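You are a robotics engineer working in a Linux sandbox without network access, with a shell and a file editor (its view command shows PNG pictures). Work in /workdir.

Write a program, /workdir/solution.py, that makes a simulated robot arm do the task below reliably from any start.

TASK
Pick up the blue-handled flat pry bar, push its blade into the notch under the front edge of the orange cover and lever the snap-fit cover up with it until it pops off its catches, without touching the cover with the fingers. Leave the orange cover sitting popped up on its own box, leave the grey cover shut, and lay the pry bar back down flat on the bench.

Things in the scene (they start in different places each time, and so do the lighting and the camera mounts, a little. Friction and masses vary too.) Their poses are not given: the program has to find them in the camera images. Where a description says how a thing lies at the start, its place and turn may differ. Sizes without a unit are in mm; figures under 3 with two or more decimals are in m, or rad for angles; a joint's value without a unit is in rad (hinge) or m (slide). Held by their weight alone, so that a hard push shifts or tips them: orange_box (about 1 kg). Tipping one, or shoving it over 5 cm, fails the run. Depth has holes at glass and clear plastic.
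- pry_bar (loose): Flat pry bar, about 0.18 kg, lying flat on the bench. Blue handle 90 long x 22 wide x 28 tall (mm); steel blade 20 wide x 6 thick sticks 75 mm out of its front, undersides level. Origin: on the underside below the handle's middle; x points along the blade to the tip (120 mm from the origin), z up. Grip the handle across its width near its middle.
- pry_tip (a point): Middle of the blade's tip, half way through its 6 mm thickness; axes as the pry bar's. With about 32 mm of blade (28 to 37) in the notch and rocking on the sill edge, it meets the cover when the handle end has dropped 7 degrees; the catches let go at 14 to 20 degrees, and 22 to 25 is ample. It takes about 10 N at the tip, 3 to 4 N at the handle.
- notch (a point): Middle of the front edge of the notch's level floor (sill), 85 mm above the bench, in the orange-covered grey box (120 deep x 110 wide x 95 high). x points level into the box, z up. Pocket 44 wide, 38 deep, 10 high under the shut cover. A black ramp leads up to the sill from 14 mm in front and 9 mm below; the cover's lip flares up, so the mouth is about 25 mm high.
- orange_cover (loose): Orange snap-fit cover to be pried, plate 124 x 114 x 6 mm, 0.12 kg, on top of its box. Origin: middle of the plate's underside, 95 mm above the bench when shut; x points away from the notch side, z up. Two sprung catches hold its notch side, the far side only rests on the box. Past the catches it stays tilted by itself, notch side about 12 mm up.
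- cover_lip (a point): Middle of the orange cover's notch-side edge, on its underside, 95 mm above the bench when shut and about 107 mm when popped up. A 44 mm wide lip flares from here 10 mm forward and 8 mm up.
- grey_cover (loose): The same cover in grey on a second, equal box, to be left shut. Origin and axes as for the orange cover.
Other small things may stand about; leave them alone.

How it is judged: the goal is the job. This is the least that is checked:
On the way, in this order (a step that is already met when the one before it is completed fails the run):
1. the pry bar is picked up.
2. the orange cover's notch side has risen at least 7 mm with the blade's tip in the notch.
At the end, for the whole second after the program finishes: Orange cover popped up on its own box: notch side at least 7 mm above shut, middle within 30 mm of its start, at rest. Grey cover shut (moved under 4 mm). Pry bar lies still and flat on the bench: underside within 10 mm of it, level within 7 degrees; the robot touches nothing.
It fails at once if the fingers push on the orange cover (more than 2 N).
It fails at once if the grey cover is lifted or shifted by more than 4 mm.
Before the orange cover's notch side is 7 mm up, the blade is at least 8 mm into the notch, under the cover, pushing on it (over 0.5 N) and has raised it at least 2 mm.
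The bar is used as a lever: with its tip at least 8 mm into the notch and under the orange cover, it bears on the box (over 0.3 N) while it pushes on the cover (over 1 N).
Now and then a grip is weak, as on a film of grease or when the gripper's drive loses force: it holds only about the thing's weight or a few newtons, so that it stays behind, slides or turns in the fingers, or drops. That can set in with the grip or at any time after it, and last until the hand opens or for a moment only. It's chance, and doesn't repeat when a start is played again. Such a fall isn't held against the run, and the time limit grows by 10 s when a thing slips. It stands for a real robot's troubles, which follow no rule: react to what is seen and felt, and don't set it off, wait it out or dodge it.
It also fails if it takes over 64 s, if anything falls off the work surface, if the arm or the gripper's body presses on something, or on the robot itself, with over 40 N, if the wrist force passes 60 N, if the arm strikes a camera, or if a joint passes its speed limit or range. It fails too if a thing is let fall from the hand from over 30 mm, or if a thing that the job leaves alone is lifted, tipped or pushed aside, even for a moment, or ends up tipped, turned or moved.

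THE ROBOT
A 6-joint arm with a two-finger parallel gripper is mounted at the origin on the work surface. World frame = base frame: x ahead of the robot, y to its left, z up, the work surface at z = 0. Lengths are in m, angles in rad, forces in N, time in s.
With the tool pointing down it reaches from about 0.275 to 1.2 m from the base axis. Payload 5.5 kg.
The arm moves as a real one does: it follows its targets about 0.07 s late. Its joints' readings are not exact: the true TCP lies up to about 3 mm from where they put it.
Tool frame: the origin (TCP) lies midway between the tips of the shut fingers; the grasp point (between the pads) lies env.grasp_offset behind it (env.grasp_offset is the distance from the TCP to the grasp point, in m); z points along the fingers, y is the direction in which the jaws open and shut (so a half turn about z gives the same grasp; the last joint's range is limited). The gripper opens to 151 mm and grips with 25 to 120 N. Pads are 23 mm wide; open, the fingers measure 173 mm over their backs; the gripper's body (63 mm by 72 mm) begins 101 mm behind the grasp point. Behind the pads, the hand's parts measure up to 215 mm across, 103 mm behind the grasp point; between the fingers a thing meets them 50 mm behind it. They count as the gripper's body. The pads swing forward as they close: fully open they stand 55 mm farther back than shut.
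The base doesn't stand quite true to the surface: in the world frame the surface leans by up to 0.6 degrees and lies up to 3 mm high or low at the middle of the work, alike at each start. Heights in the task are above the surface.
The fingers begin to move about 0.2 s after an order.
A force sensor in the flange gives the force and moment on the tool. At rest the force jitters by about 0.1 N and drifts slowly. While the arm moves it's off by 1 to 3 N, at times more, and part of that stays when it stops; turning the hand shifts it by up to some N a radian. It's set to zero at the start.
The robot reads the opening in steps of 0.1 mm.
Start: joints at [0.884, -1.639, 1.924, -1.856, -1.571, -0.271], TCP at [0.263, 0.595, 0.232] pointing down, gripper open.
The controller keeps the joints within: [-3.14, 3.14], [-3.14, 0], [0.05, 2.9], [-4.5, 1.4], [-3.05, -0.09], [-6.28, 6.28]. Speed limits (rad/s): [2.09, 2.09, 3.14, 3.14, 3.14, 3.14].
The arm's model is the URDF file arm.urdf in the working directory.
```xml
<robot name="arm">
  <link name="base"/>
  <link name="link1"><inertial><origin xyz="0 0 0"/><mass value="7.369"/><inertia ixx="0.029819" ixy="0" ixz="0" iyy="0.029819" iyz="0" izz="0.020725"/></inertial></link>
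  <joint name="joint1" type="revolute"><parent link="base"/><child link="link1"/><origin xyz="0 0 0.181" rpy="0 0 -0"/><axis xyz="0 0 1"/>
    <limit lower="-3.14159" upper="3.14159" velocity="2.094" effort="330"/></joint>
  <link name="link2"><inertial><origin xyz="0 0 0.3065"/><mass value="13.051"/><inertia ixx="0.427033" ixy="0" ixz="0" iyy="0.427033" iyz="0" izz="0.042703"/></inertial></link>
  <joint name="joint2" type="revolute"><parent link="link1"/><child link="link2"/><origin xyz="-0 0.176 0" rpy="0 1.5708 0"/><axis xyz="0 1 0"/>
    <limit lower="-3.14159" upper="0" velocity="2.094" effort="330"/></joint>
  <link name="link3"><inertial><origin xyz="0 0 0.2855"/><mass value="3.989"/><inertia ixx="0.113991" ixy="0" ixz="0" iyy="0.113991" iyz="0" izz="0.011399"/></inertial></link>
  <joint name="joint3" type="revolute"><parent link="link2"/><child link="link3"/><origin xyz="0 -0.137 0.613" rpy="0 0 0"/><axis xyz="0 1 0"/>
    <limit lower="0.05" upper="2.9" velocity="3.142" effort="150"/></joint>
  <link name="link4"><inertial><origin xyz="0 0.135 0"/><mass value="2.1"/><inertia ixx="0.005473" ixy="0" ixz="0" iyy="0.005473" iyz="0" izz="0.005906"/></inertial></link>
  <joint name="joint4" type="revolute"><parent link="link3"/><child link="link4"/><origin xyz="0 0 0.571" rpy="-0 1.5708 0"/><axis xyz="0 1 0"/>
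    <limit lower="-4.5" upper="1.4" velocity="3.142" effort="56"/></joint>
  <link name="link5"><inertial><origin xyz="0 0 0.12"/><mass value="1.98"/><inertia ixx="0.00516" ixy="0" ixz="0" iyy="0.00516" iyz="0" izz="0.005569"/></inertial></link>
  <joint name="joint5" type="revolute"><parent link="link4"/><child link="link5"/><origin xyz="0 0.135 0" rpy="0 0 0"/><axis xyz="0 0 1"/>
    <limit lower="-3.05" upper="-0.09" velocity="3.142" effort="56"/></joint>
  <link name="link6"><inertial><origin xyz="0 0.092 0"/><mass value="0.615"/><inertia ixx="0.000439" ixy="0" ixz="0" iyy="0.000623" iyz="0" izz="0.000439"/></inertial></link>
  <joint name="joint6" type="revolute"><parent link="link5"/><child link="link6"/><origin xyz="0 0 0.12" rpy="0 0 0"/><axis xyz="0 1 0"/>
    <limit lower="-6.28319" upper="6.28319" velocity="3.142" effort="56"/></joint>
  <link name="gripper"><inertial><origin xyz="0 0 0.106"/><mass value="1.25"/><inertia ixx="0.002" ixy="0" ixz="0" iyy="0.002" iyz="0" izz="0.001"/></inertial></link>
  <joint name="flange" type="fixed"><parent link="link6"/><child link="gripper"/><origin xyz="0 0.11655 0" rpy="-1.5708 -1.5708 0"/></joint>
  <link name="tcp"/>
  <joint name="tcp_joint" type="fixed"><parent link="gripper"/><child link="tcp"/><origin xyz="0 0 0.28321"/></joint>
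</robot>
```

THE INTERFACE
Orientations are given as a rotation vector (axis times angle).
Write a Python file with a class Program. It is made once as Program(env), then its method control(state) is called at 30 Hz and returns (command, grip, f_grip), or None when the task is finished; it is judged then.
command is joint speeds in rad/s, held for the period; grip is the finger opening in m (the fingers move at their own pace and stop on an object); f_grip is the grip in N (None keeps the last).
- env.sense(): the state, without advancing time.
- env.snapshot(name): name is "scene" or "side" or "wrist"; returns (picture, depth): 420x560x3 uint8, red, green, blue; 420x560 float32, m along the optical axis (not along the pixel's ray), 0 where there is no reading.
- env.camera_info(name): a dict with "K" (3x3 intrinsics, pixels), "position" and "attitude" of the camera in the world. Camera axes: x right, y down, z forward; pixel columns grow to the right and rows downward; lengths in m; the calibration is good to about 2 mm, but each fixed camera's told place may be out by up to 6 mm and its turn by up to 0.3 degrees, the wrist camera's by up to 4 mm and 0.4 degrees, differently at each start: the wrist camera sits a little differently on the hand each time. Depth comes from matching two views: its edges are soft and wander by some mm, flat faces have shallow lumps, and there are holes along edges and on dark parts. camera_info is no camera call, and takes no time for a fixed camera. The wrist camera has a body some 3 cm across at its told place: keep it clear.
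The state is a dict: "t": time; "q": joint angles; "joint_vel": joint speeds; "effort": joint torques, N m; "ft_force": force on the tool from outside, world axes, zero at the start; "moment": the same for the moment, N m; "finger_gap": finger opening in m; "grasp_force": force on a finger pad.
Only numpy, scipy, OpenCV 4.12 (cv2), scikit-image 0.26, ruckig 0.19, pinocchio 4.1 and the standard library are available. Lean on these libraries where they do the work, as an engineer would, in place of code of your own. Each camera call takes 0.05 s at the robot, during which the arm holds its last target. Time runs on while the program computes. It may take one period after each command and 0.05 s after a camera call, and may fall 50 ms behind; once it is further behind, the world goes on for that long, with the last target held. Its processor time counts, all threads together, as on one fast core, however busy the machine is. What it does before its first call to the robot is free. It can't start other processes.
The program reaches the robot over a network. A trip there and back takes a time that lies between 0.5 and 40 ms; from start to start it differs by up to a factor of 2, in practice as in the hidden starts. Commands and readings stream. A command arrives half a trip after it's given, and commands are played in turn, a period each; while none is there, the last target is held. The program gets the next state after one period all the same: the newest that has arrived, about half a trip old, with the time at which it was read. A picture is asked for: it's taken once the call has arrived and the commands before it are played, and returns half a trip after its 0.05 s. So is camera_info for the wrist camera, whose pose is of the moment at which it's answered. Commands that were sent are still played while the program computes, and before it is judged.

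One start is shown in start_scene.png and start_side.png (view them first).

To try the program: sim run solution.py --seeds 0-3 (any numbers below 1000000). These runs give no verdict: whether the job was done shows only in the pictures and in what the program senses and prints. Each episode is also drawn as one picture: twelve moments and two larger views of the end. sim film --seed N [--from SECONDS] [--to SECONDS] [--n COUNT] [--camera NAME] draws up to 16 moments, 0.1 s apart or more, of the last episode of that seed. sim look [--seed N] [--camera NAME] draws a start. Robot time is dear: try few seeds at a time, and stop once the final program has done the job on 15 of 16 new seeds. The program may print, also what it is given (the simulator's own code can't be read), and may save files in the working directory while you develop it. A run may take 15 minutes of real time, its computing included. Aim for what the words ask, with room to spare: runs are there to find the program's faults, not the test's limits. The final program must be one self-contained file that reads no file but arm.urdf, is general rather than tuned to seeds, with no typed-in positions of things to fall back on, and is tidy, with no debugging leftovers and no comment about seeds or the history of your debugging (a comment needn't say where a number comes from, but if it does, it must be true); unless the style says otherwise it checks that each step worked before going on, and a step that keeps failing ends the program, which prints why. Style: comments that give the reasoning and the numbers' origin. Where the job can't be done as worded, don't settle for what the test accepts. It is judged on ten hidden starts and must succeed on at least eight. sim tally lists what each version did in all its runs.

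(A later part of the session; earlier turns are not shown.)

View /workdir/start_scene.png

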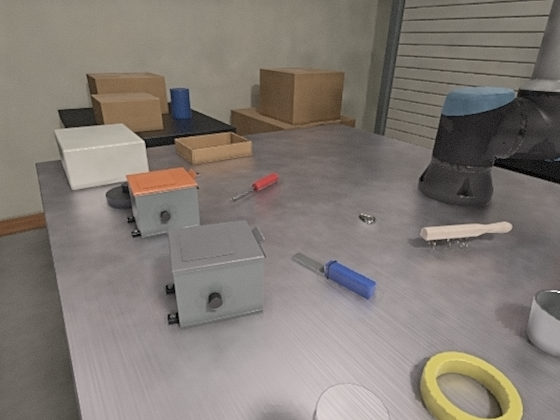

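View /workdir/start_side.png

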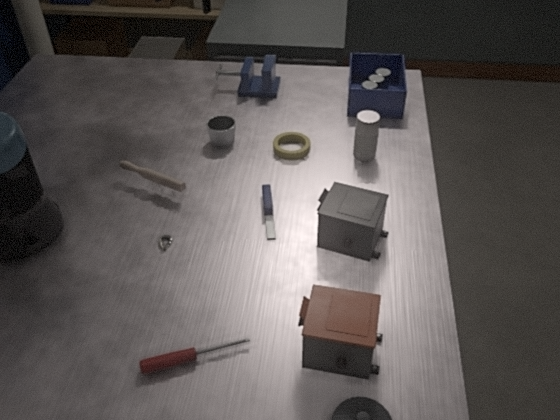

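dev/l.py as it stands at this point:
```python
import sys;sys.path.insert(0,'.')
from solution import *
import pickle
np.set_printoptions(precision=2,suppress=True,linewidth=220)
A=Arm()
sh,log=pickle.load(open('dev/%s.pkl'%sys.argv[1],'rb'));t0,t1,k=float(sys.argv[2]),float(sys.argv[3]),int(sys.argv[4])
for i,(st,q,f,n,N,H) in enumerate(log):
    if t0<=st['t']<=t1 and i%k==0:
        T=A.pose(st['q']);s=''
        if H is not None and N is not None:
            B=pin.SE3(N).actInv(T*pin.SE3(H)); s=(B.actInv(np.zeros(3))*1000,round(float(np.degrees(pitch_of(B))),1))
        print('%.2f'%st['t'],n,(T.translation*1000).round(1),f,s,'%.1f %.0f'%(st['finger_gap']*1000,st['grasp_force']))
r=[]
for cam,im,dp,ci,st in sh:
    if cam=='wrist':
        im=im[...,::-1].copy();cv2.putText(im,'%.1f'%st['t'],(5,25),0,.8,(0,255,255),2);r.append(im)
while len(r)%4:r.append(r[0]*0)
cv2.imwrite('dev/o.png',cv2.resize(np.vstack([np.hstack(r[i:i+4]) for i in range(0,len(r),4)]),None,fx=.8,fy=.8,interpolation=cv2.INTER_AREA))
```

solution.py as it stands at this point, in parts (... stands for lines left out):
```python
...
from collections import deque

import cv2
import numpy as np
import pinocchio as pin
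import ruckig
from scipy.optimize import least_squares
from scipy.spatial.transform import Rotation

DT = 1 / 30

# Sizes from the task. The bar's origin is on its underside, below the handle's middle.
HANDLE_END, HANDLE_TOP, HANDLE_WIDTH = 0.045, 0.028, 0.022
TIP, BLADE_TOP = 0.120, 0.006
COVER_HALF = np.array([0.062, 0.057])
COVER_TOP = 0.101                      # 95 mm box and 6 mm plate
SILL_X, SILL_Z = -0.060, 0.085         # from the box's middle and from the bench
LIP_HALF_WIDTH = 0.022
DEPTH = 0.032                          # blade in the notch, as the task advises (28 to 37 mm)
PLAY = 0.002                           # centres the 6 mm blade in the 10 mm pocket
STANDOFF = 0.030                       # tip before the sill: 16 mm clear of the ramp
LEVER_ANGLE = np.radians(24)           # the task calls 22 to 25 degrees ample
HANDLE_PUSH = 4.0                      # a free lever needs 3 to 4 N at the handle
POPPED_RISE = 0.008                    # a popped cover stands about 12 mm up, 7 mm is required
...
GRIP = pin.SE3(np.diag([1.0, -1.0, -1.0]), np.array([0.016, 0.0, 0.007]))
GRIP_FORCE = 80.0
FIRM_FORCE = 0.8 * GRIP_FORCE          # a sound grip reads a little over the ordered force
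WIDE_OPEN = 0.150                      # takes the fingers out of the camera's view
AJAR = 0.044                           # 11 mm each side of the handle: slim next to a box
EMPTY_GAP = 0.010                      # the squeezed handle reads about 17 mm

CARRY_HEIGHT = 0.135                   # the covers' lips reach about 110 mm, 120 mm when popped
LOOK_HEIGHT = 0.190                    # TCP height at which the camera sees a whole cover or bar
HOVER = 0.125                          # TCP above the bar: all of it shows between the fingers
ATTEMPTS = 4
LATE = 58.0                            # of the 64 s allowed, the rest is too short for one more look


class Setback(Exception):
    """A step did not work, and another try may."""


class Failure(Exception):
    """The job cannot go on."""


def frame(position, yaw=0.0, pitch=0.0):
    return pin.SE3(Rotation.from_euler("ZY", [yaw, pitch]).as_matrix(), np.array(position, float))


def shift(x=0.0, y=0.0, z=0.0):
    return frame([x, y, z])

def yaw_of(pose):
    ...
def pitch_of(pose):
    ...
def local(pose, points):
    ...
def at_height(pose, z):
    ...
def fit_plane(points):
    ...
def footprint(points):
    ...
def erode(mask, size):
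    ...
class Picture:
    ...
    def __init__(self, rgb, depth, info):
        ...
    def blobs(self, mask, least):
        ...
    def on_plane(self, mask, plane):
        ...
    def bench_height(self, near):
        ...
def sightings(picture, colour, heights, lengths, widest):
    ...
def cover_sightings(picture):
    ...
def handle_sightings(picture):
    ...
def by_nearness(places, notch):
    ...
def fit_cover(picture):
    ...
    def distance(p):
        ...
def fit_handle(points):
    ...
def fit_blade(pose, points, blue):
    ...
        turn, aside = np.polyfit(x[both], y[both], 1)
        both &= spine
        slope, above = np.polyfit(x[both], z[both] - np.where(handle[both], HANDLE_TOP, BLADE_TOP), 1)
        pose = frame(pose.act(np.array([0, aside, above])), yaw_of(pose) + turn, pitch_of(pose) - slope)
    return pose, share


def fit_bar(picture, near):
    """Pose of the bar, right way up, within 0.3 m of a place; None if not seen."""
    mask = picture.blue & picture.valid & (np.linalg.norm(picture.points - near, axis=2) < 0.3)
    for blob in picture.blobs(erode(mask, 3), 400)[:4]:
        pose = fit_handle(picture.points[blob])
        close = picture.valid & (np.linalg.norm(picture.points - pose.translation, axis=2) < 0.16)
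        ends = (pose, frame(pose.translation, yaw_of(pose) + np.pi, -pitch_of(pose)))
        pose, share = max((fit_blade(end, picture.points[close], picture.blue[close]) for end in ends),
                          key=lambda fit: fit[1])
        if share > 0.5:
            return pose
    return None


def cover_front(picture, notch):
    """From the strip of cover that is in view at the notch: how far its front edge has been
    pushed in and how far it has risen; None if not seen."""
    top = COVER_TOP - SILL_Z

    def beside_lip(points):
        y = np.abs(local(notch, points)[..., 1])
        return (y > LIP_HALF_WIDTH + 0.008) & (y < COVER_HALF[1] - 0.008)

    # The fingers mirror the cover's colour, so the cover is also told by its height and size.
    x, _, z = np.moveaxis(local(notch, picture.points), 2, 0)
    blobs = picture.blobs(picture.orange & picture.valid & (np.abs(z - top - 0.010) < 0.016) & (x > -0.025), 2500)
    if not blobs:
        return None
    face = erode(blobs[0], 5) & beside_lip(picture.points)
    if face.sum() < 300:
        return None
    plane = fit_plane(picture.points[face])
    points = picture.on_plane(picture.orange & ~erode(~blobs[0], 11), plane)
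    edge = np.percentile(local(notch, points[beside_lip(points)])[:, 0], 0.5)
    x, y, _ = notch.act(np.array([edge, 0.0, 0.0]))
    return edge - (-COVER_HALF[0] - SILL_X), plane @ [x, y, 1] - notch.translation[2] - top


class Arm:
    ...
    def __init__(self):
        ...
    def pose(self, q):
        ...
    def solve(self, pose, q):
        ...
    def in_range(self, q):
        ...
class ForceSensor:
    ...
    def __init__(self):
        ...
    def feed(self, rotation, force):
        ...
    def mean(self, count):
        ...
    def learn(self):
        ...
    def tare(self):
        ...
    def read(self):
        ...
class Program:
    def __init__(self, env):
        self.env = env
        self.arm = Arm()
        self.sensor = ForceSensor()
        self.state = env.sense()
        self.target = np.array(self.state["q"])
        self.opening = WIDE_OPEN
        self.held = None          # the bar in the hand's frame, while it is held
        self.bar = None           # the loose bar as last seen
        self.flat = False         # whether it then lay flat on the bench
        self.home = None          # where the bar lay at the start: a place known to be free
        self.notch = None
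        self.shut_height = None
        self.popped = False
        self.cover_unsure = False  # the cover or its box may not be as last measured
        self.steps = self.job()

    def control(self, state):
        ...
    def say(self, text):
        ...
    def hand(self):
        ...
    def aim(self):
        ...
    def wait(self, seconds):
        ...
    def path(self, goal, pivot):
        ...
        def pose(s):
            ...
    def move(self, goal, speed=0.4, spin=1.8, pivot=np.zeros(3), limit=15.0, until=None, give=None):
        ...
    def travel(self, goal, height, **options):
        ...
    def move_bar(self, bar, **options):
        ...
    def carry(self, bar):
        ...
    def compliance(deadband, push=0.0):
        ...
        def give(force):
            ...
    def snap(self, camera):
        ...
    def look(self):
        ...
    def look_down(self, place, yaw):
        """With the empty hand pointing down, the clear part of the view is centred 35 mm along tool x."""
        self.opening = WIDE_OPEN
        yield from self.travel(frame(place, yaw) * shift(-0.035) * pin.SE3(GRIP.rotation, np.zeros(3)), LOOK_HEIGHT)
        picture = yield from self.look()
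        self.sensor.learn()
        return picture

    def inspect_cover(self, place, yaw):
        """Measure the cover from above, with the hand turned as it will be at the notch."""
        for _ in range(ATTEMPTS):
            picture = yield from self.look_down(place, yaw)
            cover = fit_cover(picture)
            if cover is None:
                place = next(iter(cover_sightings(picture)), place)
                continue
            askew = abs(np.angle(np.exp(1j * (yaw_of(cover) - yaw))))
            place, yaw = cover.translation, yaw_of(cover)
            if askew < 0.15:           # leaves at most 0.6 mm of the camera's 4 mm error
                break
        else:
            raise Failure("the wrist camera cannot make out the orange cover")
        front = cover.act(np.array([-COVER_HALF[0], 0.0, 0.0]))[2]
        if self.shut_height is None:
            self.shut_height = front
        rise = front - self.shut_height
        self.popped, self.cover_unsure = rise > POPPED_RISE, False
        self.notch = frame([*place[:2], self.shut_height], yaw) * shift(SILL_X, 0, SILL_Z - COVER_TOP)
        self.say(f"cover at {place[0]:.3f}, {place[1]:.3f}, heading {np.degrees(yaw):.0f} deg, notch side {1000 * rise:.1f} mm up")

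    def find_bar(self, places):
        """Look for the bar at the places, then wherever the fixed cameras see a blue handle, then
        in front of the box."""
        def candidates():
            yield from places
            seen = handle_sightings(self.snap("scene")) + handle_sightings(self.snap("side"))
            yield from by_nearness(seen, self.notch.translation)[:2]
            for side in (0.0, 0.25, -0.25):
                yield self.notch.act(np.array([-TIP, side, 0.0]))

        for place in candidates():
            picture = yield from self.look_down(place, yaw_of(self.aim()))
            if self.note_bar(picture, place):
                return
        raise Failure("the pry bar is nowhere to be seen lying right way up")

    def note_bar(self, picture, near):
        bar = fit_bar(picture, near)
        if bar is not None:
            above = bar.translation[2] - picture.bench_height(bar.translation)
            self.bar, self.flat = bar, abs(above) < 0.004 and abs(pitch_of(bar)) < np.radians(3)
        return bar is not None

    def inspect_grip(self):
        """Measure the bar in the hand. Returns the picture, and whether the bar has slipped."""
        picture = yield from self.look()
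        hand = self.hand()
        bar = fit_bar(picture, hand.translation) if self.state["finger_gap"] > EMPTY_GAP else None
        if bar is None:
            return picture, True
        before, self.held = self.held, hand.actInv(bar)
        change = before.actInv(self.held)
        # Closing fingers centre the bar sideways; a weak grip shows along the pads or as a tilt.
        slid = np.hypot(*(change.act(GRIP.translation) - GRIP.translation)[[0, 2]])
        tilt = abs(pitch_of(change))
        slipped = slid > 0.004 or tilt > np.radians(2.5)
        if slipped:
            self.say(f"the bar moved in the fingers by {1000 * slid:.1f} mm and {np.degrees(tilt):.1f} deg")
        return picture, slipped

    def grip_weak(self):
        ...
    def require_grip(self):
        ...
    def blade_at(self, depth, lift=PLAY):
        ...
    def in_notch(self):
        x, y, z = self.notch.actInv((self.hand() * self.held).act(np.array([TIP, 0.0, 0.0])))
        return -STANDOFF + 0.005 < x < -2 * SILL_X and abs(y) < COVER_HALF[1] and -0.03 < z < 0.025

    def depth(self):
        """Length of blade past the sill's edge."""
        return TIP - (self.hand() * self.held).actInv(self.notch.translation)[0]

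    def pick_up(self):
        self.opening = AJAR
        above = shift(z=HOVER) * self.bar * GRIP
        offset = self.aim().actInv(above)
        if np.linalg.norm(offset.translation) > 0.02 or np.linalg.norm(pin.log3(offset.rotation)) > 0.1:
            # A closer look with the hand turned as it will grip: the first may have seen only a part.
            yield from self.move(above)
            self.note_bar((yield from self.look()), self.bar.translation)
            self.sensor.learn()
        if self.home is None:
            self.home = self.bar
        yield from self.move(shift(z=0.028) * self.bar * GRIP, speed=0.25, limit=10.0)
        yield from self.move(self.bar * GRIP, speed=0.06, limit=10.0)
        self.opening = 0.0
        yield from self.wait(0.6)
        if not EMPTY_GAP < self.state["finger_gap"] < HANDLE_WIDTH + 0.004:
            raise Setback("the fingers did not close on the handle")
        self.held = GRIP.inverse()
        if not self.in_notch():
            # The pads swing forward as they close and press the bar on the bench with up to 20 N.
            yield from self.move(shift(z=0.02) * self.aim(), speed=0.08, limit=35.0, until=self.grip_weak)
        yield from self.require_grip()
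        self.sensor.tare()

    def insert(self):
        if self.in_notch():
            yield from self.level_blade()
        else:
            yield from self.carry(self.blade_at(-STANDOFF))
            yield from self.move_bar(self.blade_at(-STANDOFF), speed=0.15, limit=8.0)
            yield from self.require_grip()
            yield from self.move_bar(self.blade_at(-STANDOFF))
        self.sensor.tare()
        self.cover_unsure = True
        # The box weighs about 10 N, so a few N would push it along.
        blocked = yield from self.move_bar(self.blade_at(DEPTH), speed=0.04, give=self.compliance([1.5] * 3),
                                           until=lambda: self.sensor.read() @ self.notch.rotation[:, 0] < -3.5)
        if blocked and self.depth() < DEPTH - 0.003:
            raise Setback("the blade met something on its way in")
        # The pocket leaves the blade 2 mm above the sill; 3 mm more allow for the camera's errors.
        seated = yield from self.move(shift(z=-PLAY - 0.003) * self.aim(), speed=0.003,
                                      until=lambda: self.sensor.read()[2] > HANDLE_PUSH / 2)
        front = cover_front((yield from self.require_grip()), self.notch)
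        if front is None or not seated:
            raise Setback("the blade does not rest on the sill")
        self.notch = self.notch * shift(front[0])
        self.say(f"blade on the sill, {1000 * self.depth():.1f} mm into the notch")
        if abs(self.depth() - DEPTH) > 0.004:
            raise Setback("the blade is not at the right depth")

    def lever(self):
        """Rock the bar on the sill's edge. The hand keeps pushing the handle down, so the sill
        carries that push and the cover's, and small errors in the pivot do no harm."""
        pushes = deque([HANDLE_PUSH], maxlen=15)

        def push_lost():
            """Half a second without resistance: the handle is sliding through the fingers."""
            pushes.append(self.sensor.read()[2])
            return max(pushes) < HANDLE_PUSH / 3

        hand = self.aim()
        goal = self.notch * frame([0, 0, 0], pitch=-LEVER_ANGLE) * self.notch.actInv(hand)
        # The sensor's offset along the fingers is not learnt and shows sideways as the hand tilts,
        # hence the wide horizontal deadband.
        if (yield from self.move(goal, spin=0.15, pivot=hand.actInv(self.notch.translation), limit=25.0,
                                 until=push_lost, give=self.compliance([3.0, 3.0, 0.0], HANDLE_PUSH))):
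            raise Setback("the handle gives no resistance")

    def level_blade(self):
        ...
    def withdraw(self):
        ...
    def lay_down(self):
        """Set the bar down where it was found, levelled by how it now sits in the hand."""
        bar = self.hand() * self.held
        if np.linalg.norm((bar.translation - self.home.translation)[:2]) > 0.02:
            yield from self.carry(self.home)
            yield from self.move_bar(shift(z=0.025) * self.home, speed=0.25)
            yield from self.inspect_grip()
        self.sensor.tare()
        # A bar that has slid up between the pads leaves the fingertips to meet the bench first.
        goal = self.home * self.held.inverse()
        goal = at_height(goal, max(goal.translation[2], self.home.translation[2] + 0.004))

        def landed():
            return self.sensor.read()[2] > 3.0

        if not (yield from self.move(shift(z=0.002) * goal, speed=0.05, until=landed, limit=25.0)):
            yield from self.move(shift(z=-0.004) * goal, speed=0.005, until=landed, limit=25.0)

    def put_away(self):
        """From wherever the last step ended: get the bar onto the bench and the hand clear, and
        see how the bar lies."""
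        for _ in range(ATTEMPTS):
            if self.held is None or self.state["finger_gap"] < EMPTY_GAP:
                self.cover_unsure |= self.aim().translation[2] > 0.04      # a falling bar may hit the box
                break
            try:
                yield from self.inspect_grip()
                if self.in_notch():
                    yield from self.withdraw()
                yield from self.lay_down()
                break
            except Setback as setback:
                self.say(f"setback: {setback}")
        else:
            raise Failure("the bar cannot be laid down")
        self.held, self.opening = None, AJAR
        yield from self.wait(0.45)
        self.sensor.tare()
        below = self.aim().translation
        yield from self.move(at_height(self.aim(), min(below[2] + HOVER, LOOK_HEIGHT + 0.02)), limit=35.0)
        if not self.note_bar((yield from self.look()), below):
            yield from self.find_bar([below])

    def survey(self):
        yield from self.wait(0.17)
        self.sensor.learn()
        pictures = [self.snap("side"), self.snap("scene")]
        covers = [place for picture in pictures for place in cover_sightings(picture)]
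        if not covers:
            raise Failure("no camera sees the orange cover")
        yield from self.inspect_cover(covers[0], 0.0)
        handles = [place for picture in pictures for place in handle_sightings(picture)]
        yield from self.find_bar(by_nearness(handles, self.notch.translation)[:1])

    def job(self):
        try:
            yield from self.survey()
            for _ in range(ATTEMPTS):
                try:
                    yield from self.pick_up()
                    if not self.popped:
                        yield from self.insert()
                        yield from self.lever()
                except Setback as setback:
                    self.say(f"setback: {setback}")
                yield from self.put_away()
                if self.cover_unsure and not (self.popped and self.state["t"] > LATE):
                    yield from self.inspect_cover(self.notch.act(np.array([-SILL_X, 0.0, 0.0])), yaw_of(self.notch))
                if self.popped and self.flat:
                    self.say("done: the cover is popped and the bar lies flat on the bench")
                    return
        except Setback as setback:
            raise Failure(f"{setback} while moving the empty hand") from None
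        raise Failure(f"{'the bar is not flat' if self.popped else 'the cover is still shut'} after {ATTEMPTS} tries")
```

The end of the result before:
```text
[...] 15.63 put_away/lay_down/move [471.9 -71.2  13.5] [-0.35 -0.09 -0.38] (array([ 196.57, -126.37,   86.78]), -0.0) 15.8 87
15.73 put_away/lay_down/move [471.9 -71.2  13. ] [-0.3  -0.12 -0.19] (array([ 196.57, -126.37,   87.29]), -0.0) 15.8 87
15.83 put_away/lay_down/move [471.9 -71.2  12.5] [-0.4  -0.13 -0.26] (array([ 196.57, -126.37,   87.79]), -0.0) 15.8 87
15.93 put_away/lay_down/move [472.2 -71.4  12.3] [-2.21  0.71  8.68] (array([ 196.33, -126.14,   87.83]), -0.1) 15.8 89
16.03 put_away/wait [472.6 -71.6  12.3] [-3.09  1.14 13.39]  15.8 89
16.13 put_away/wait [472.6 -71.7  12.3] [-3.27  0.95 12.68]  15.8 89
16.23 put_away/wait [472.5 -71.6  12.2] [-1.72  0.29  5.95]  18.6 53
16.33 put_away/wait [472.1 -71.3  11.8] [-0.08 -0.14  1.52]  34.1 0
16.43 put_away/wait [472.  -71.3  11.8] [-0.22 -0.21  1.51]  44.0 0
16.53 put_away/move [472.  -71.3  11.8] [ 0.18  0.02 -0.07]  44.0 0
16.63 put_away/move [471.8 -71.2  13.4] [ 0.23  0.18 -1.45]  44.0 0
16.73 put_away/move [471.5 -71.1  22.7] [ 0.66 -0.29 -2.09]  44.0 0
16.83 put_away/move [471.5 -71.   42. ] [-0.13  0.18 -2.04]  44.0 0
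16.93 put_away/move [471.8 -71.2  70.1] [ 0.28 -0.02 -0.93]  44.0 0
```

```bash
cd /workdir; cp solution.py dev/v_before_roll.py; python3 - <<'E'
s=open('solution.py').read()
def sub(a,b,new):
    global s
    i=s.index(a);j=s.index(b,i) if b else len(s);s=s[:i]+new+s[j:]
def rep(a,b):
    global s
    assert a in s,a;s=s.replace(a,b)
rep("from scipy.spatial.transform","from scipy.spatial import KDTree\nfrom scipy.spatial.transform")
rep("ATTEMPTS = 4\n",'''# A dropped bar may lie on its side or back. From its side it topples flat past about 46 degrees
# (centre of mass about 11 mm from both faces); the finger links meet the bench near 65 degrees.
ROLL_ANGLE = np.radians(58)
ROLL_BITE = 0.011                      # a shallow grip lets the bar's edge land before the fingertip

ATTEMPTS = 6
''')
rep("of the 64 s allowed, the rest is too short for one more look\n","of the 64 s allowed, the rest is too short for one more look\n")
rep('''def frame(position, yaw=0.0, pitch=0.0):
    return pin.SE3(Rotation.from_euler("ZY", [yaw, pitch])''','''def frame(position=(0, 0, 0), yaw=0.0, pitch=0.0, roll=0.0):
    return pin.SE3(Rotation.from_euler("ZYX", [yaw, pitch, roll])''')
rep("frame([0, 0, 0], pitch=","frame(pitch=")
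sub("def fit_bar(","def cover_front(",'''def handles_in(picture, near):
    """Points of the blue things within 0.3 m of a place."""
    mask = picture.blue & picture.valid & (np.linalg.norm(picture.points - near, axis=2) < 0.3)
    return [picture.points[blob] for blob in picture.blobs(erode(mask, 3), 400)[:4]]


def fit_bar(picture, near):
    """Pose of the bar, right way up; None if not seen so."""
    for handle in handles_in(picture, near):
        pose = fit_handle(handle)
        close = picture.valid & (np.linalg.norm(picture.points - pose.translation, axis=2) < 0.16)
        ends = (pose, frame(pose.translation, yaw_of(pose) + np.pi, -pitch_of(pose)))
        pose, share = max((fit_blade(end, picture.points[close], picture.blue[close]) for end in ends),
                          key=lambda fit: fit[1])
        if share > 0.5:
            return pose
    return None


def fit_rolled_bar(picture, near):
    """A bar on its side or back: a level frame on the bench below the handle's middle, x along the
    blade, and where the underside faces ("left", "right" or "up"); None if not seen so."""
    for handle in handles_in(picture, near):
        pose = fit_handle(handle)
        bench = picture.bench_height(pose.translation)
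        top = pose.translation[2] + HANDLE_TOP - bench
        if abs(pitch_of(pose)) > 0.08 or not HANDLE_WIDTH - 0.004 < top < HANDLE_TOP + 0.004:
            continue
        pose = frame([*pose.translation[:2], bench], yaw_of(pose))
        x, y, z = local(pose, picture.points[picture.valid]).T
        raised = (np.abs(y) < 0.020) & (z > 0.013) & (z < top + 0.004)
        blades = {end: raised & (end * x > HANDLE_END + 0.015) & (end * x < TIP - 0.010) for end in (1, -1)}
        end = max(blades, key=lambda end: blades[end].sum())
        if blades[end].sum() < 150:
            continue
        # The blade is flush with the underside, so it shows on which side that is.
        aside = end * np.median(y[blades[end]])
        rear = np.percentile(end * local(pose, handle)[:, 0], 0.5)
        pose = pose * frame(yaw=0 if end > 0 else np.pi) * shift(rear + HANDLE_END)
        return pose, "up" if abs(aside) < 0.005 else "left" if aside > 0 else "right"
    return None


''')
sub("    def note_bar(","    def inspect_grip(",'''    def note_bar(self, picture, near):
        """Remember how the loose bar lies. Returns whether the picture shows it."""
        bar = fit_bar(picture, near)
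        found = fit_rolled_bar(picture, near) if bar is None else (bar, "down")
        if found is not None:
            self.bar, self.underside = found
            above = self.bar.translation[2] - picture.bench_height(self.bar.translation)
            self.flat = self.underside == "down" and abs(above) < 0.004 and abs(pitch_of(self.bar)) < np.radians(3)
        return found is not None

''')
rep("nowhere to be seen lying right way up","nowhere to be seen")
rep("        self.flat = False  ",'        self.underside = None     # where its underside then faced\n        self.flat = False  ')
rep("        self.notch = None\n","        self.clutter = None       # points of all else that stood on the bench at the start\n        self.notch = None\n")
sub("    def pick_up(","    def insert(",'''    def approach(self):
        """Hover over the bar, turned as for the grip, and look again: the first view may have been partial."""
        self.opening = AJAR
        above = shift(z=HOVER) * self.bar * GRIP
        offset = self.aim().actInv(above)
        if np.linalg.norm(offset.translation) > 0.02 or np.linalg.norm(pin.log3(offset.rotation)) > 0.1:
            yield from self.move(above)
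            self.note_bar((yield from self.look()), self.bar.translation)
            self.sensor.learn()
        if self.home is None:
            self.home = self.bar

    def grasp(self, grip, width):
        yield from self.move(shift(z=0.028) * self.bar * grip, speed=0.25, limit=10.0)
        yield from self.move(self.bar * grip, speed=0.06, limit=10.0)
        self.opening = 0.0
        yield from self.wait(0.6)
        if not EMPTY_GAP < self.state["finger_gap"] < width + 0.004:
            raise Setback("the fingers did not close on the handle")
        self.held = grip.inverse()
        if not self.in_notch():
            # The pads swing forward as they close and press the bar on the bench with up to 20 N.
            yield from self.move(shift(z=0.02) * self.aim(), speed=0.08, limit=35.0, until=self.grip_weak)

    def pick_up(self):
        yield from self.grasp(GRIP, HANDLE_WIDTH)
        yield from self.require_grip()
        self.sensor.tare()

    def room_to_roll(self, lean):
        """The place and heading, in reach, that leave the bar and the leaning hand the most room."""
        # Balls round the bar, and round the fingers, the body, the camera and the wrist.
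        bar_balls = np.array([[x, 0, 0.02, 0.03] for x in (-0.04, 0.0, 0.04, 0.08, 0.12)])
        hand_balls = np.array([[0, 0, -0.07, 0.05], [0, 0, -0.14, 0.05], [0, 0, -0.21, 0.05],
                               [0.083, 0.019, -0.222, 0.03], [0, 0, -0.30, 0.06], [0, 0, -0.40, 0.08]])
        clutter = KDTree(self.clutter[np.abs(local(self.home, self.clutter) - [0.037, 0, 0]).dot(np.diag([1, 3, 2])).max(axis=1) > 0.1])

        def room(place):
            return min(clutter.query(pose.act(ball[:3]))[0] - ball[3]
                       for pose, balls in ((place, bar_balls), (place * lean, hand_balls)) for ball in balls)

        middles = (self.home.act(np.array([0.037, 0.0, 0.0])), self.notch.act(np.array([-0.13, 0.0, 0.0])))
        places = [frame([*middle[:2], self.home.translation[2]], yaw) * shift(-0.037)
                  for middle in middles for yaw in np.radians(range(0, 360, 15))]
        for place in sorted(places, key=room, reverse=True):
            wrist = (place * lean).act(hand_balls[-1, :3])
            if room(place) > 0.01 and np.hypot(*wrist[:2]) > 0.42:      # nearer, the arm folds onto itself
                return place
        raise Failure("there is no room to turn the bar over")

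    def turn_over(self):
        """Give a rolled bar a quarter turn towards its underside: set it down on its edge, past its
        balance, and draw the fingers away so that it topples."""
        self.say(f"the bar lies with its underside {self.underside}")
        top, width = (HANDLE_TOP, HANDLE_WIDTH) if self.underside == "up" else (HANDLE_WIDTH, HANDLE_TOP)
        side = -1 if self.underside == "right" else 1
        grip = at_height(GRIP, top - ROLL_BITE)
        lean = frame(roll=-side * ROLL_ANGLE) * shift(y=-side * width / 2) * grip
        place = self.room_to_roll(lean)
        yield from self.grasp(grip, width)
        yield from self.carry(place)
        yield from self.move(shift(z=0.04) * place * lean, speed=0.25, spin=1.0)
        yield from self.wait(0.2)
        yield from self.touch_down(shift(z=0.004) * place * lean)
        # The lower finger opens towards the bench, so the hand rises as the fingers part.
        self.held, gap, hand = None, self.state["finger_gap"], self.aim()
        for part in np.linspace(0, 1, 15):
            self.opening = gap + 0.012 * part
            yield self.arm.solve(shift(z=0.006 * part) * hand, self.target)
        yield from self.wait(0.2)
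        away = 0.05 * side * place.rotation[:, 1]
        yield from self.move(shift(*away) * self.aim(), speed=0.06, limit=30.0)
        yield from self.move(shift(z=0.06) * self.aim())
        self.opening = AJAR
        place = place * shift(y=side * top / 2)
        yield from self.move(shift(z=HOVER) * place * GRIP, spin=1.2)
        if not self.note_bar((yield from self.look()), place.translation):
            yield from self.find_bar([place.translation])

''')
sub("        self.sensor.tare()\n        # A bar that has slid up","    def put_away(",'''        # A bar that has slid up between the pads leaves the fingertips to meet the bench first.
        goal = self.home * self.held.inverse()
        yield from self.touch_down(at_height(goal, max(goal.translation[2], self.home.translation[2] + 0.004)))

    def touch_down(self, goal):
        """Lower the hand until the bench is felt. The last 5 mm/s overshoot by about 10 N."""
        def landed():
            return self.sensor.read()[2] > 3.0

        self.sensor.tare()
        if not (yield from self.move(shift(z=0.002) * goal, speed=0.05, until=landed, limit=25.0)):
            yield from self.move(shift(z=-0.005) * goal, speed=0.005, until=landed, limit=25.0)

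''')
rep('''            if self.held is None or self.state["finger_gap"] < EMPTY_GAP:
                self.cover_unsure |= self.aim().translation[2] > 0.04      # a falling bar may hit the box
                break
''','''            if self.held is None:
                break
            if self.state["finger_gap"] < EMPTY_GAP:
                self.cover_unsure |= self.aim().translation[2] > 0.04      # a falling bar may hit the box
                break
''')
rep('''        covers = [place''','''        points = np.vstack([picture.points[erode(picture.valid, 3)][::3] for picture in pictures])
        self.clutter = points[(points[:, 2] > 0.018) & (np.linalg.norm(points, axis=1) < 1.3)]
        covers = [place''')
rep('''                    yield from self.pick_up()
''','''                    yield from self.approach()
                    if self.underside != "down":
                        yield from self.turn_over()
                        if self.popped and self.flat and not self.cover_unsure:
                            break
                        continue
                    yield from self.pick_up()
''')
open('solution.py','w').write(s)
E
python3 - <<'E'
import sys;sys.path.insert(0,'/workdir')
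from solution import *
import pickle,glob,collections
A=Arm();c=collections.Counter()
for f in sorted(glob.glob('/workdir/dev/r_*.pkl')):
  sh,log=pickle.load(open(f,'rb'))
  for cam,im,dp,ci,st in sh:
    if cam!='wrist':continue
    p=Picture(im,dp,ci);n=A.pose(st['q']).translation;b=fit_bar(p,n);r=None if b is not None else fit_rolled_bar(p,n)
    ph=[l[3] for l in log if l[0]['t']<=st['t']][-2]
    if b is None and ('inspect_cover' not in ph or r): print(f[-10:],round(st['t'],1),ph,r and (r[0].translation.round(4),round(yaw_of(r[0]),3),r[1]))
E
```

```text
235487.pkl 10.5 pick_up/require_grip/inspect_grip/look/wait None
425050.pkl 25.2 put_away/look/wait (array([ 0.4891,  0.1103, -0.0042]), np.float64(0.31), 'up')
425050.pkl 26.1 put_away/find_bar/look_down/look/wait None
425050.pkl 27.5 put_away/find_bar/look_down/look/wait (array([ 0.4878,  0.1108, -0.0039]), np.float64(0.318), 'up')
425050.pkl 28.3 put_away/find_bar/look_down/look/wait (array([ 0.4872,  0.1102, -0.0042]), np.float64(0.325), 'up')
425050.pkl 29.5 put_away/find_bar/look_down/look/wait (array([ 0.4868,  0.1118, -0.0032]), np.float64(0.34), 'up')
425050.pkl 31.0 put_away/find_bar/look_down/look/wait None
425050.pkl 33.1 put_away/find_bar/look_down/look/wait (array([ 0.4885,  0.1101, -0.0043]), np.float64(0.317), 'up')
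```

```bash
cd /workdir; python3 - <<'E'
s=open('solution.py').read()
def sub(a,b,new):
    global s
    i=s.index(a);j=s.index(b,i) if b else len(s);s=s[:i]+new+s[j:]
sub("        clutter = KDTree(","        def room(",'''        x, y, z = local(self.home, self.clutter).T
        bar_itself = (x > -HANDLE_END - 0.02) & (x < TIP) & (np.abs(y) < 0.035) & (z < 0.045)
        clutter = KDTree(self.clutter[~bar_itself])

''')
s=s.replace("points of all else that stood on the bench at the start","points of all that stood on the bench at the start")
sub("    def job(self)",None,'''    def attempt(self):
        """One round, from the bar lying loose to the bar lying loose again."""
        try:
            yield from self.approach()
            if self.underside != "down":
                yield from self.turn_over()
                return
            yield from self.pick_up()
            if not self.popped:
                yield from self.insert()
                yield from self.lever()
        except Setback as setback:
            self.say(f"setback: {setback}")
        yield from self.put_away()

    def job(self):
        try:
            yield from self.survey()
            for _ in range(ATTEMPTS):
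                yield from self.attempt()
                if self.cover_unsure and not (self.popped and self.state["t"] > LATE):
                    yield from self.inspect_cover(self.notch.act(np.array([-SILL_X, 0.0, 0.0])), yaw_of(self.notch))
                if self.popped and self.flat:
                    self.say("done: the cover is popped and the bar lies flat on the bench")
                    return
        except Setback as setback:
            raise Failure(f"{setback} while moving the empty hand") from None
        raise Failure(f"{'the bar is not flat' if self.popped else 'the cover is still shut'} after {ATTEMPTS} tries")
''')
open('solution.py','w').write(s)
E
cat > dev/roll.txt <<'E'

_Rec = Program
class Program(_Rec):
    def job(s):
        yield from s.survey(); yield from s.approach()
        s.underside='up'
        for i in range(3):
            try: yield from s.turn_over()
            except Setback as e: print('SB',e); return
            print('now',s.underside,s.flat,s.bar.translation)
            if s.underside=='down': return
            yield from s.approach()
E
cat solution.py dev/rec.txt dev/roll.txt > dev/roll.py; sim run dev/roll.py --seeds 5-6
```

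```text
seed 5: ran (19.27 s, 0.21 s of it while the program computed)
  peaks (forces smoothed over 0.04 s; joint_speed as a share of its limit): {'wrist_N': 20.67, 'joint_speed': 0.57}
  printed:
      3.0 s  cover at 0.622, -0.097, heading -1 deg, notch side 0.0 mm up
      5.7 s  the bar lies with its underside up
    now down True [ 0.48076446  0.11650574 -0.00638535]
    r_1799214799545
seed 6: ran (19.7 s, 0.21 s of it while the program computed)
  peaks (forces smoothed over 0.04 s; joint_speed as a share of its limit): {'wrist_N': 22.53, 'joint_speed': 0.64}
  printed:
      2.6 s  cover at 0.585, 0.085, heading 1 deg, notch side 0.0 mm up
      5.5 s  the bar lies with its underside up
    now down True [ 0.36781048  0.14397242 -0.00267924]
    r_1799214797655
seed 5 drawn, picture: /workdir/pics/film_34_5.png
seed 6 drawn, picture: /workdir/pics/film_34_6.png
2 run
```

```bash
cd /workdir; python3 dev/l.py r_1799214799545 11.5 17 3 | cut -c1-90; sim film --seed 5 --from 12.5 --to 16.5 --n 12 --camera wrist
```

View /workdir/pics/film_34_5.png

```text
11.57 turn_over/move [464.4 114.5 148.5] [ 1.14  2.57 -0.53] (array([-81.45, 212.17, -42.7
11.67 turn_over/move [464.3 114.  140.8] [1.47 1.89 0.41] (array([-81.43, 214.79, -18.53])
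11.77 turn_over/move [464.2 113.  130.8] [ 0.37 -0.49 -1.44] (array([-81.64, 214.1 ,  12.2
11.87 turn_over/move [464.2 111.9 120.9] [ 1.   -1.49 -0.67] (array([-81.69, 209.45,  42.7
11.97 turn_over/move [464.2 111.  110.9] [ 1.01 -1.49 -0.8 ] (array([-81.66, 201.03,  72.1
12.07 turn_over/move [464.3 110.1 101. ] [ 0.99 -1.85 -1.49] (array([-81.58, 188.91, 100.1
12.17 turn_over/move [464.3 109.3  91.1] [ 1.67 -2.01 -1.25] (array([-81.55, 173.26, 126.2
12.27 turn_over/move [464.3 108.4  81.2] [ 1.5  -2.42 -1.26] (array([-81.5 , 154.38, 149.9
12.37 turn_over/move [464.4 107.5  71.3] [ 0.86 -2.87 -2.02] (array([-81.46, 132.56, 170.8
12.47 turn_over/move [464.4 106.7  61.5] [ 1.42 -3.32 -3.85] (array([-81.47, 108.67, 188.3
12.57 turn_over/move [464.3 106.   54.1] [ 0.91 -4.87 -5.85] (array([-81.7 ,  89.2 , 199.4
12.67 turn_over/wait [464.2 105.8  51.2] [ 0.87 -4.83 -5.24] (array([-81.8 ,  81.47, 203.2
12.77 turn_over/wait [464.3 105.9  51.1] [ 0.84 -3.86 -3.62] (array([-81.65,  81.04, 203.4
12.87 turn_over/touch_down/move [464.4 105.9  51.3] [0.02 0.12 0.07] (array([-81.56,  81.3
12.97 turn_over/touch_down/move [464.4 105.9  51.3] [-0.09  0.03  0.04] (array([-81.55,  8
13.07 turn_over/touch_down/move [464.4 105.9  50. ] [-0.16 -0.11  0.42] (array([-81.49,  8
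13.17 turn_over/touch_down/move [464.5 105.9  46.2] [-0.28  0.23 -0.5 ] (array([-81.48,  7
13.27 turn_over/touch_down/move [464.4 105.9  41.2] [-0.33  0.17 -0.74] (array([-81.53,  7
13.37 turn_over/touch_down/move [464.4 105.9  36.2] [ 0.45  0.38 -0.42] (array([-81.54,  6
13.47 turn_over/touch_down/move [464.4 105.9  31.2] [-0.07 -0.07 -0.06] (array([-81.55,  6
13.57 turn_over/touch_down/move [464.4 105.9  26.2] [-0.32  0.2  -0.04] (array([-81.55,  6
13.67 turn_over/touch_down/move [464.4 105.9  21.3] [-0.07 -0.11 -0.65] (array([-81.56,  5
13.77 turn_over/touch_down/move [464.3 106.   18.1] [ 0.13 -0.19 -1.01] (array([-81.61,  5
13.87 turn_over/touch_down/move [464.3 106.   17.4] [-0.3   0.14  3.28] (array([-81.6 ,  5
13.97 turn_over [464.4 106.   17.4] [-0.4   0.38  3.85]  14.0 89
14.07 turn_over [464.4 106.   17.8] [ 0.28  0.15 -0.03]  14.0 88
14.17 turn_over [464.4 105.9  19. ] [-0.    0.37 -0.67]  14.0 88
14.27 turn_over [464.4 105.9  20.2] [ 0.47  0.27 -0.69]  16.8 62
14.37 turn_over [464.4 105.9  21.5] [ 0.21  0.16 -0.94]  19.3 36
14.47 turn_over/wait [464.4 105.9  22.8] [ 0.09  0.01 -1.11]  21.6 6
14.57 turn_over/wait [464.4 105.9  23.4] [-0.22  0.38  1.38]  24.1 0
14.67 turn_over/move [464.4 105.9  23.4] [-0.02  0.21  1.16]  26.0 0
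14.77 turn_over/move [464.4 105.7  23.4] [-0.22  0.58  1.28]  26.0 0
14.87 turn_over/move [464.3 103.2  23.4] [-0.16  0.92  2.07]  26.0 0
14.97 turn_over/move [464.4  97.8  23.4] [-0.28  0.61  1.82]  26.0 0
15.07 turn_over/move [464.4  91.8  23.4] [-0.18  1.12  1.66]  26.0 0
15.17 turn_over/move [464.4  85.8  23.4] [-0.19  0.57  1.7 ]  26.0 0
15.27 turn_over/move [464.4  79.8  23.4] [-0.66  0.64  1.56]  26.0 0
15.37 turn_over/move [464.4  73.7  23.4] [0.43 0.6  1.02]  26.0 0
15.47 turn_over/move [464.4  67.7  23.4] [-0.1   0.9   1.41]  26.0 0
15.57 turn_over/move [464.4  61.8  23.4] [-0.11  0.56  1.13]  26.0 0
15.67 turn_over/move [464.5  57.2  23.4] [-0.05 -0.49  1.34]  26.0 0
15.77 turn_over/move [464.5  55.9  23.4] [-0.03 -0.04  1.63]  26.0 0
15.87 turn_over/move [464.4  55.9  24. ] [0.16 0.21 1.04]  26.0 0
15.97 turn_over/move [464.2  56.2  30.4] [-0.56  0.04 -0.36]  26.0 0
16.07 turn_over/move [464.2  56.2  45.9] [-0.15  0.41  0.09]  26.0 0
16.17 turn_over/move [464.4  55.9  64.9] [ 0.21 -0.5   1.59]  26.0 0
16.27 turn_over/move [464.7  55.7  78.6] [0.17 0.24 2.57]  26.0 0
16.37 turn_over/move [464.7  55.7  83.2] [ 0.23 -0.11  2.26]  26.0 0
16.47 turn_over/move [464.5  55.9  83.5] [ 0.51 -0.33  0.78]  26.0 0
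16.57 turn_over/move [464.4  56.7  84. ] [ 0.41 -0.77 -0.69]  26.0 0
16.67 turn_over/move [464.3  59.5  86.4] [-0.52 -1.21 -0.  ]  38.9 0
16.77 turn_over/move [464.4  64.   90.8] [-0.28 -0.82  2.36]  44.0 0
16.87 turn_over/move [464.4  69.4  95.9] [-0.39  0.09  2.94]  44.0 0
16.97 turn_over/move [464.4  74.7 101. ] [0.64 1.17 3.97]  44.0 0
picture: /workdir/pics/part_1_5.png
```

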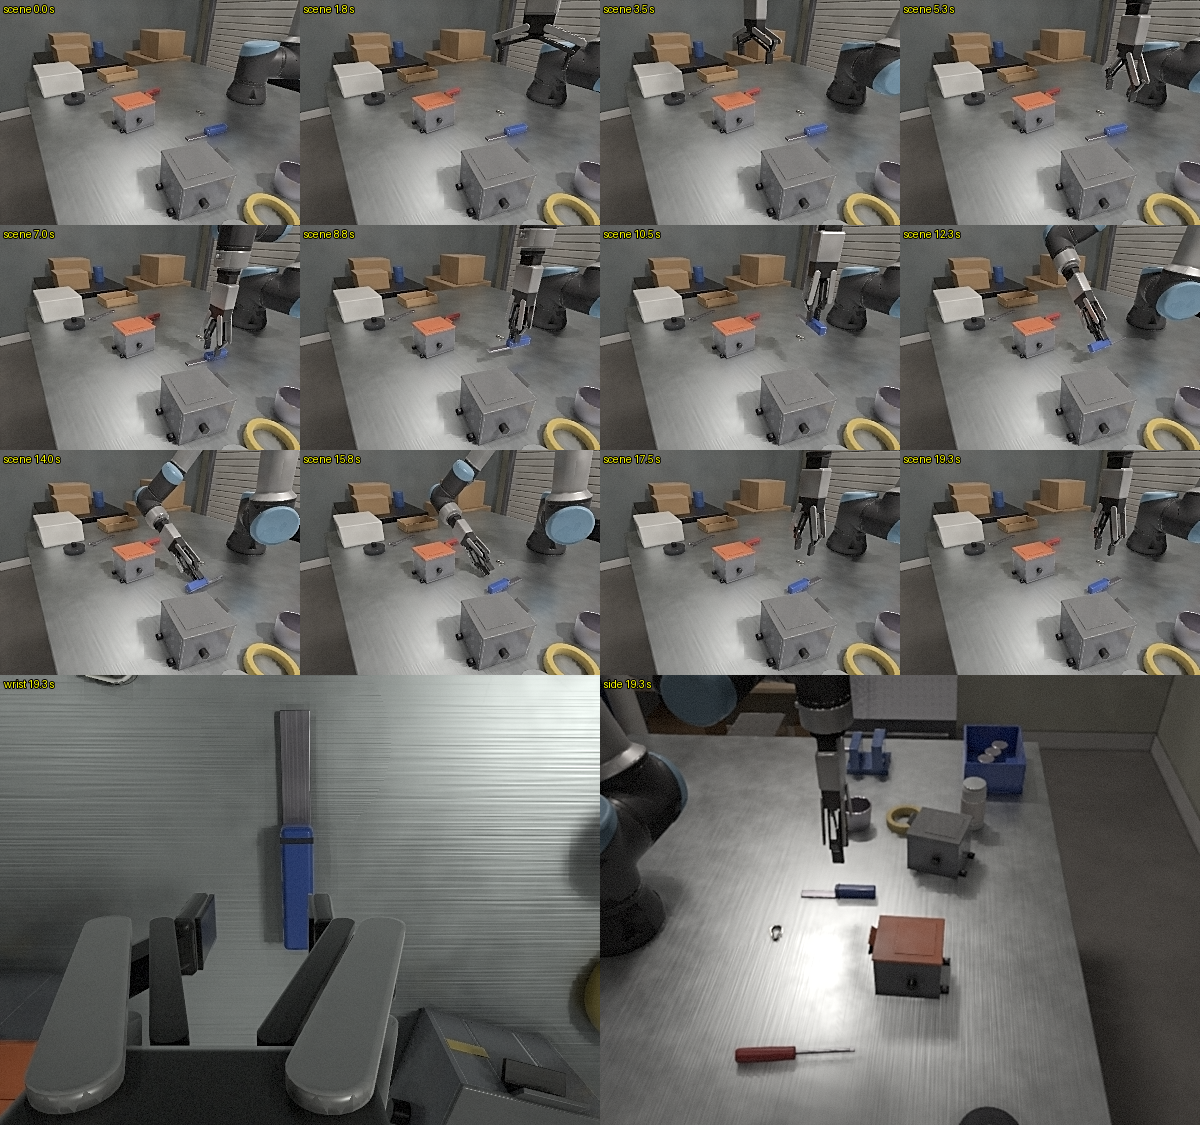

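View /workdir/pics/part_1_5.png

```bash
cd /workdir; python3 dev/l.py r_1799214799545 6.9 8.8 3 | awk '{$1=$1};1' | sed 's/(array.*)//' ; python3 dev/l.py r_1799214797655 13.5 15.6 3 | sed 's/(array.*)//'; sim film --seed 5 --from 13.9 --to 15.4 --n 9 --camera side
```

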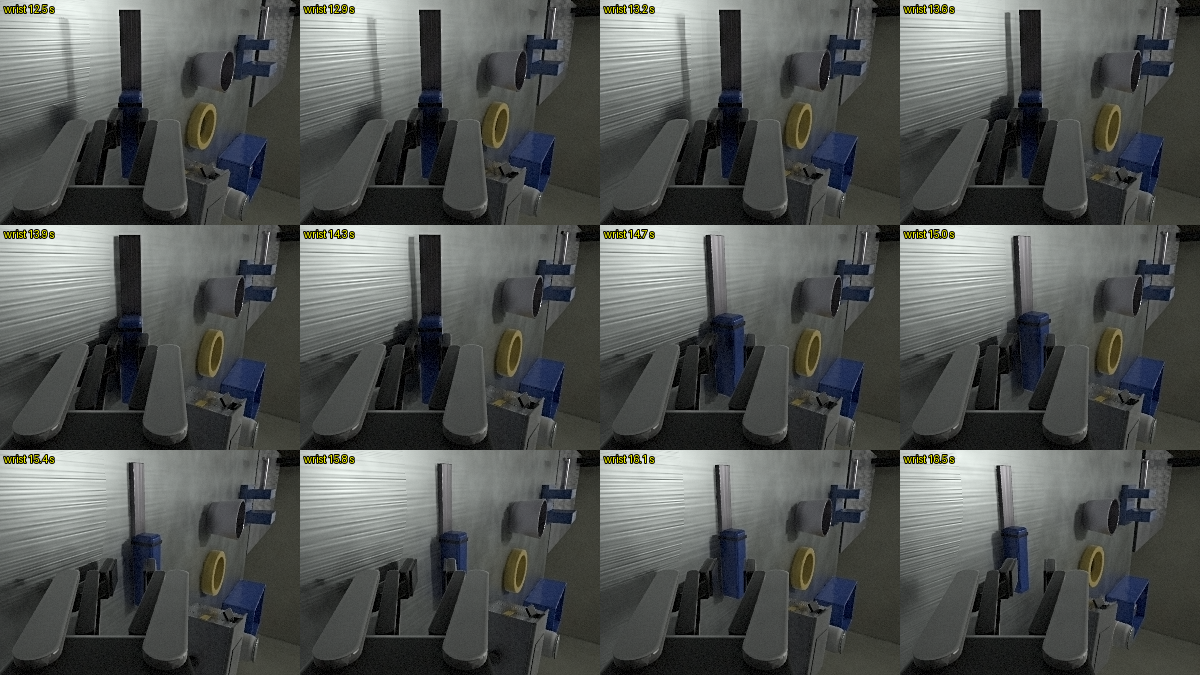

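```text
6.97 turn_over/grasp/move [422.8 119.1 24.1] [-0.12 1.04 0.11] 44.0 0
7.07 turn_over/grasp/move [422.8 119.1 18. ] [-0.24 0.48 0.37] 44.0 0
7.17 turn_over/grasp/move [422.7 119.1 12.7] [-0.68 0.48 0.33] 44.0 0
7.27 turn_over/grasp/wait [422.6 119.1 10.3] [-0.17 0.25 0.08] 44.0 0
7.37 turn_over/grasp/wait [422.7 119.1 10.1] [-0.41 0.35 0.44] 44.0 0
7.47 turn_over/grasp/wait [422.8 119.1 10.2] [-0.46 0.24 0.57] 44.0 0
7.57 turn_over/grasp/wait [422.8 119.1 10.2] [-0.42 0.38 0.41] 31.0 0
7.67 turn_over/grasp/wait [423.6 119. 10.9] [-9.69 0.82 31.95] 16.8 76
7.77 turn_over/grasp/wait [424. 119. 11.1] [-1.78 0.94 15.19] 16.1 83
7.87 turn_over/grasp/move [424. 119. 11.1] [-1.73 0.92 15.27]  16.1 83
7.97 turn_over/grasp/move [424. 119. 11.2] [ 0.41 0.73 10.64]  16.1 83
8.07 turn_over/grasp/move [422.6 119.1 12.3] [-0.27 0.69 -2.99]  16.0 83
8.17 turn_over/grasp/move [422.3 119.1 18.2] [-0.38 0.86 -2.29]  16.0 83
8.27 turn_over/grasp/move [422.6 119.1 25.7] [ 0.05 0.95 -1.94]  16.0 83
8.37 turn_over/grasp/move [422.9 119.1 29.7] [ 0.21 0.82 -0.91]  16.0 83
8.47 turn_over/carry/travel/move [422.8 119.1 30.2] [ 0.4 0.76 -1.85]  16.0 83
8.57 turn_over/carry/travel/move [422.3 119.1 31.8] [ 0.56 0.98 -3.5 ]  16.0 83
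8.67 turn_over/carry/travel/move [422. 119.2 41. ] [ 0.42 1.28 -4.27]  14.0 88
8.77 turn_over/carry/travel/move [422. 119.2 60.3] [ 1.17 0.8 -4.05]  14.0 88
13.57 turn_over/touch_down/move [373.  164.5  19.9] [ 0.37 -0.34 -0.31]  14.7 84
13.68 turn_over/touch_down/move [373.  164.5  19.4] [ 0.58 -0.59 -0.13]  14.7 84
13.78 turn_over/touch_down/move [373.  164.5  18.9] [ 0.44 -0.44  0.09]  14.7 84
13.88 turn_over/touch_down/move [373.  164.5  18.4] [ 0.45 -0.61  0.1 ]  14.7 84
13.97 turn_over/touch_down/move [373.  164.5  17.9] [ 0.19 -0.5  -0.19]  14.7 84
14.07 turn_over/touch_down/move [373.  164.5  17.4] [ 0.3  -0.58 -0.11]  14.7 84
14.18 turn_over/touch_down/move [373.  164.5  16.9] [ 0.43 -0.23  0.22]  14.7 84
14.28 turn_over/touch_down/move [373.2 164.5  16.7] [-0.87 -0.2   5.27]  14.7 85
14.38 turn_over [373.3 164.5  16.5] [-1.63 -0.18  9.19]  14.7 85
14.47 turn_over [373.3 164.5  16.8] [ 0.57 -0.48  3.76]  14.7 84
14.57 turn_over [373.  164.5  17.6] [ 0.19 -0.2  -0.25]  14.7 84
14.68 turn_over [373.  164.5  18.9] [ 0.46 -0.18 -0.14]  17.5 56
14.78 turn_over [373.  164.5  20.2] [ 0.19 -0.25 -0.03]  19.9 28
14.88 turn_over/wait [373.  164.5  21.5] [0.2  0.14 0.02]  22.2 1
14.97 turn_over/wait [373.1 164.5  22.1] [0.37 0.41 1.58]  24.8 0
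15.07 turn_over/move [373.1 164.5  22.1] [0.33 0.16 1.42]  26.7 0
15.18 turn_over/move [372.9 164.7  22.1] [ 0.72 -0.13  1.55]  26.7 0
15.28 turn_over/move [371.1 166.4  22.1] [ 0.92 -0.4   1.37]  26.7 0
15.38 turn_over/move [367.3 170.2  22.1] [ 1.05 -0.23  1.61]  26.7 0
15.47 turn_over/move [363.1 174.5  22.1] [0.29 0.21 0.86]  26.7 0
15.57 turn_over/move [358.8 178.8  22.1] [ 0.17 -0.21  1.24]  26.7 0
picture: /workdir/pics/part_2_5.png
```

```bash
cd /workdir; python3 - <<'E'
s=open('solution.py').read()
def sub(a,b,new):
    global s
    i=s.index(a);j=s.index(b,i) if b else len(s);s=s[:i]+new+s[j:]
sub("        # The lower finger opens towards","        away = 0.05",'''        # The edge must stay on the bench, or the bar rocks back. The lower finger opens towards the
        # bench too, so the fingers part slowly while the hand keeps a light push.
        self.held, press = None, self.compliance([30.0, 30.0, 0.0], push=4.0)
        for opening in [*np.linspace(self.state["finger_gap"], width + 0.002, 24), *[width + 0.002] * 9]:
            self.opening = opening
            yield self.arm.solve(shift(*press(self.sensor.read()) * DT) * self.aim(), self.target)
''')
s=s.replace("yield from self.move(shift(*away) * self.aim(), speed=0.06, limit=30.0)","yield from self.move(shift(*away[:2], 0.004) * self.aim(), speed=0.06, limit=30.0)")
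s=s.replace("ROLL_ANGLE = np.radians(58)","ROLL_ANGLE = np.radians(60)").replace("ROLL_BITE = 0.011","ROLL_BITE = 0.010")
open('solution.py','w').write(s)
E
cat solution.py dev/rec.txt dev/roll.txt > dev/roll.py; sim run dev/roll.py --seeds 5-6
```

```text
seed 5: ran (31.88 s, 0.28 s of it while the program computed)
  peaks (forces smoothed over 0.04 s; joint_speed as a share of its limit): {'wrist_N': 47.03, 'joint_speed': 0.57}
  printed:
      3.0 s  cover at 0.622, -0.097, heading -1 deg, notch side 0.0 mm up
      5.7 s  the bar lies with its underside up
    now right False [ 0.47627085  0.09862391 -0.00609088]
     19.0 s  the bar lies with its underside right
    now down True [ 0.46455908 -0.05591171 -0.00529093]
    r_1799214885042
seed 6: ran (34.0 s, 0.3 s of it while the program computed)
  peaks (forces smoothed over 0.04 s; joint_speed as a share of its limit): {'wrist_N': 23.11, 'joint_speed': 0.64}
  printed:
      2.6 s  cover at 0.585, 0.085, heading 1 deg, notch side 0.0 mm up
      5.5 s  the bar lies with its underside up
    now right False [ 0.36086417  0.15602461 -0.00272047]
     18.7 s  the bar lies with its underside right
    now down True [ 0.4141598   0.20770166 -0.00259344]
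    r_1799214887594
seed 5 drawn, picture: /workdir/pics/film_36_5.png
seed 6 drawn, picture: /workdir/pics/film_36_6.png
2 run
```

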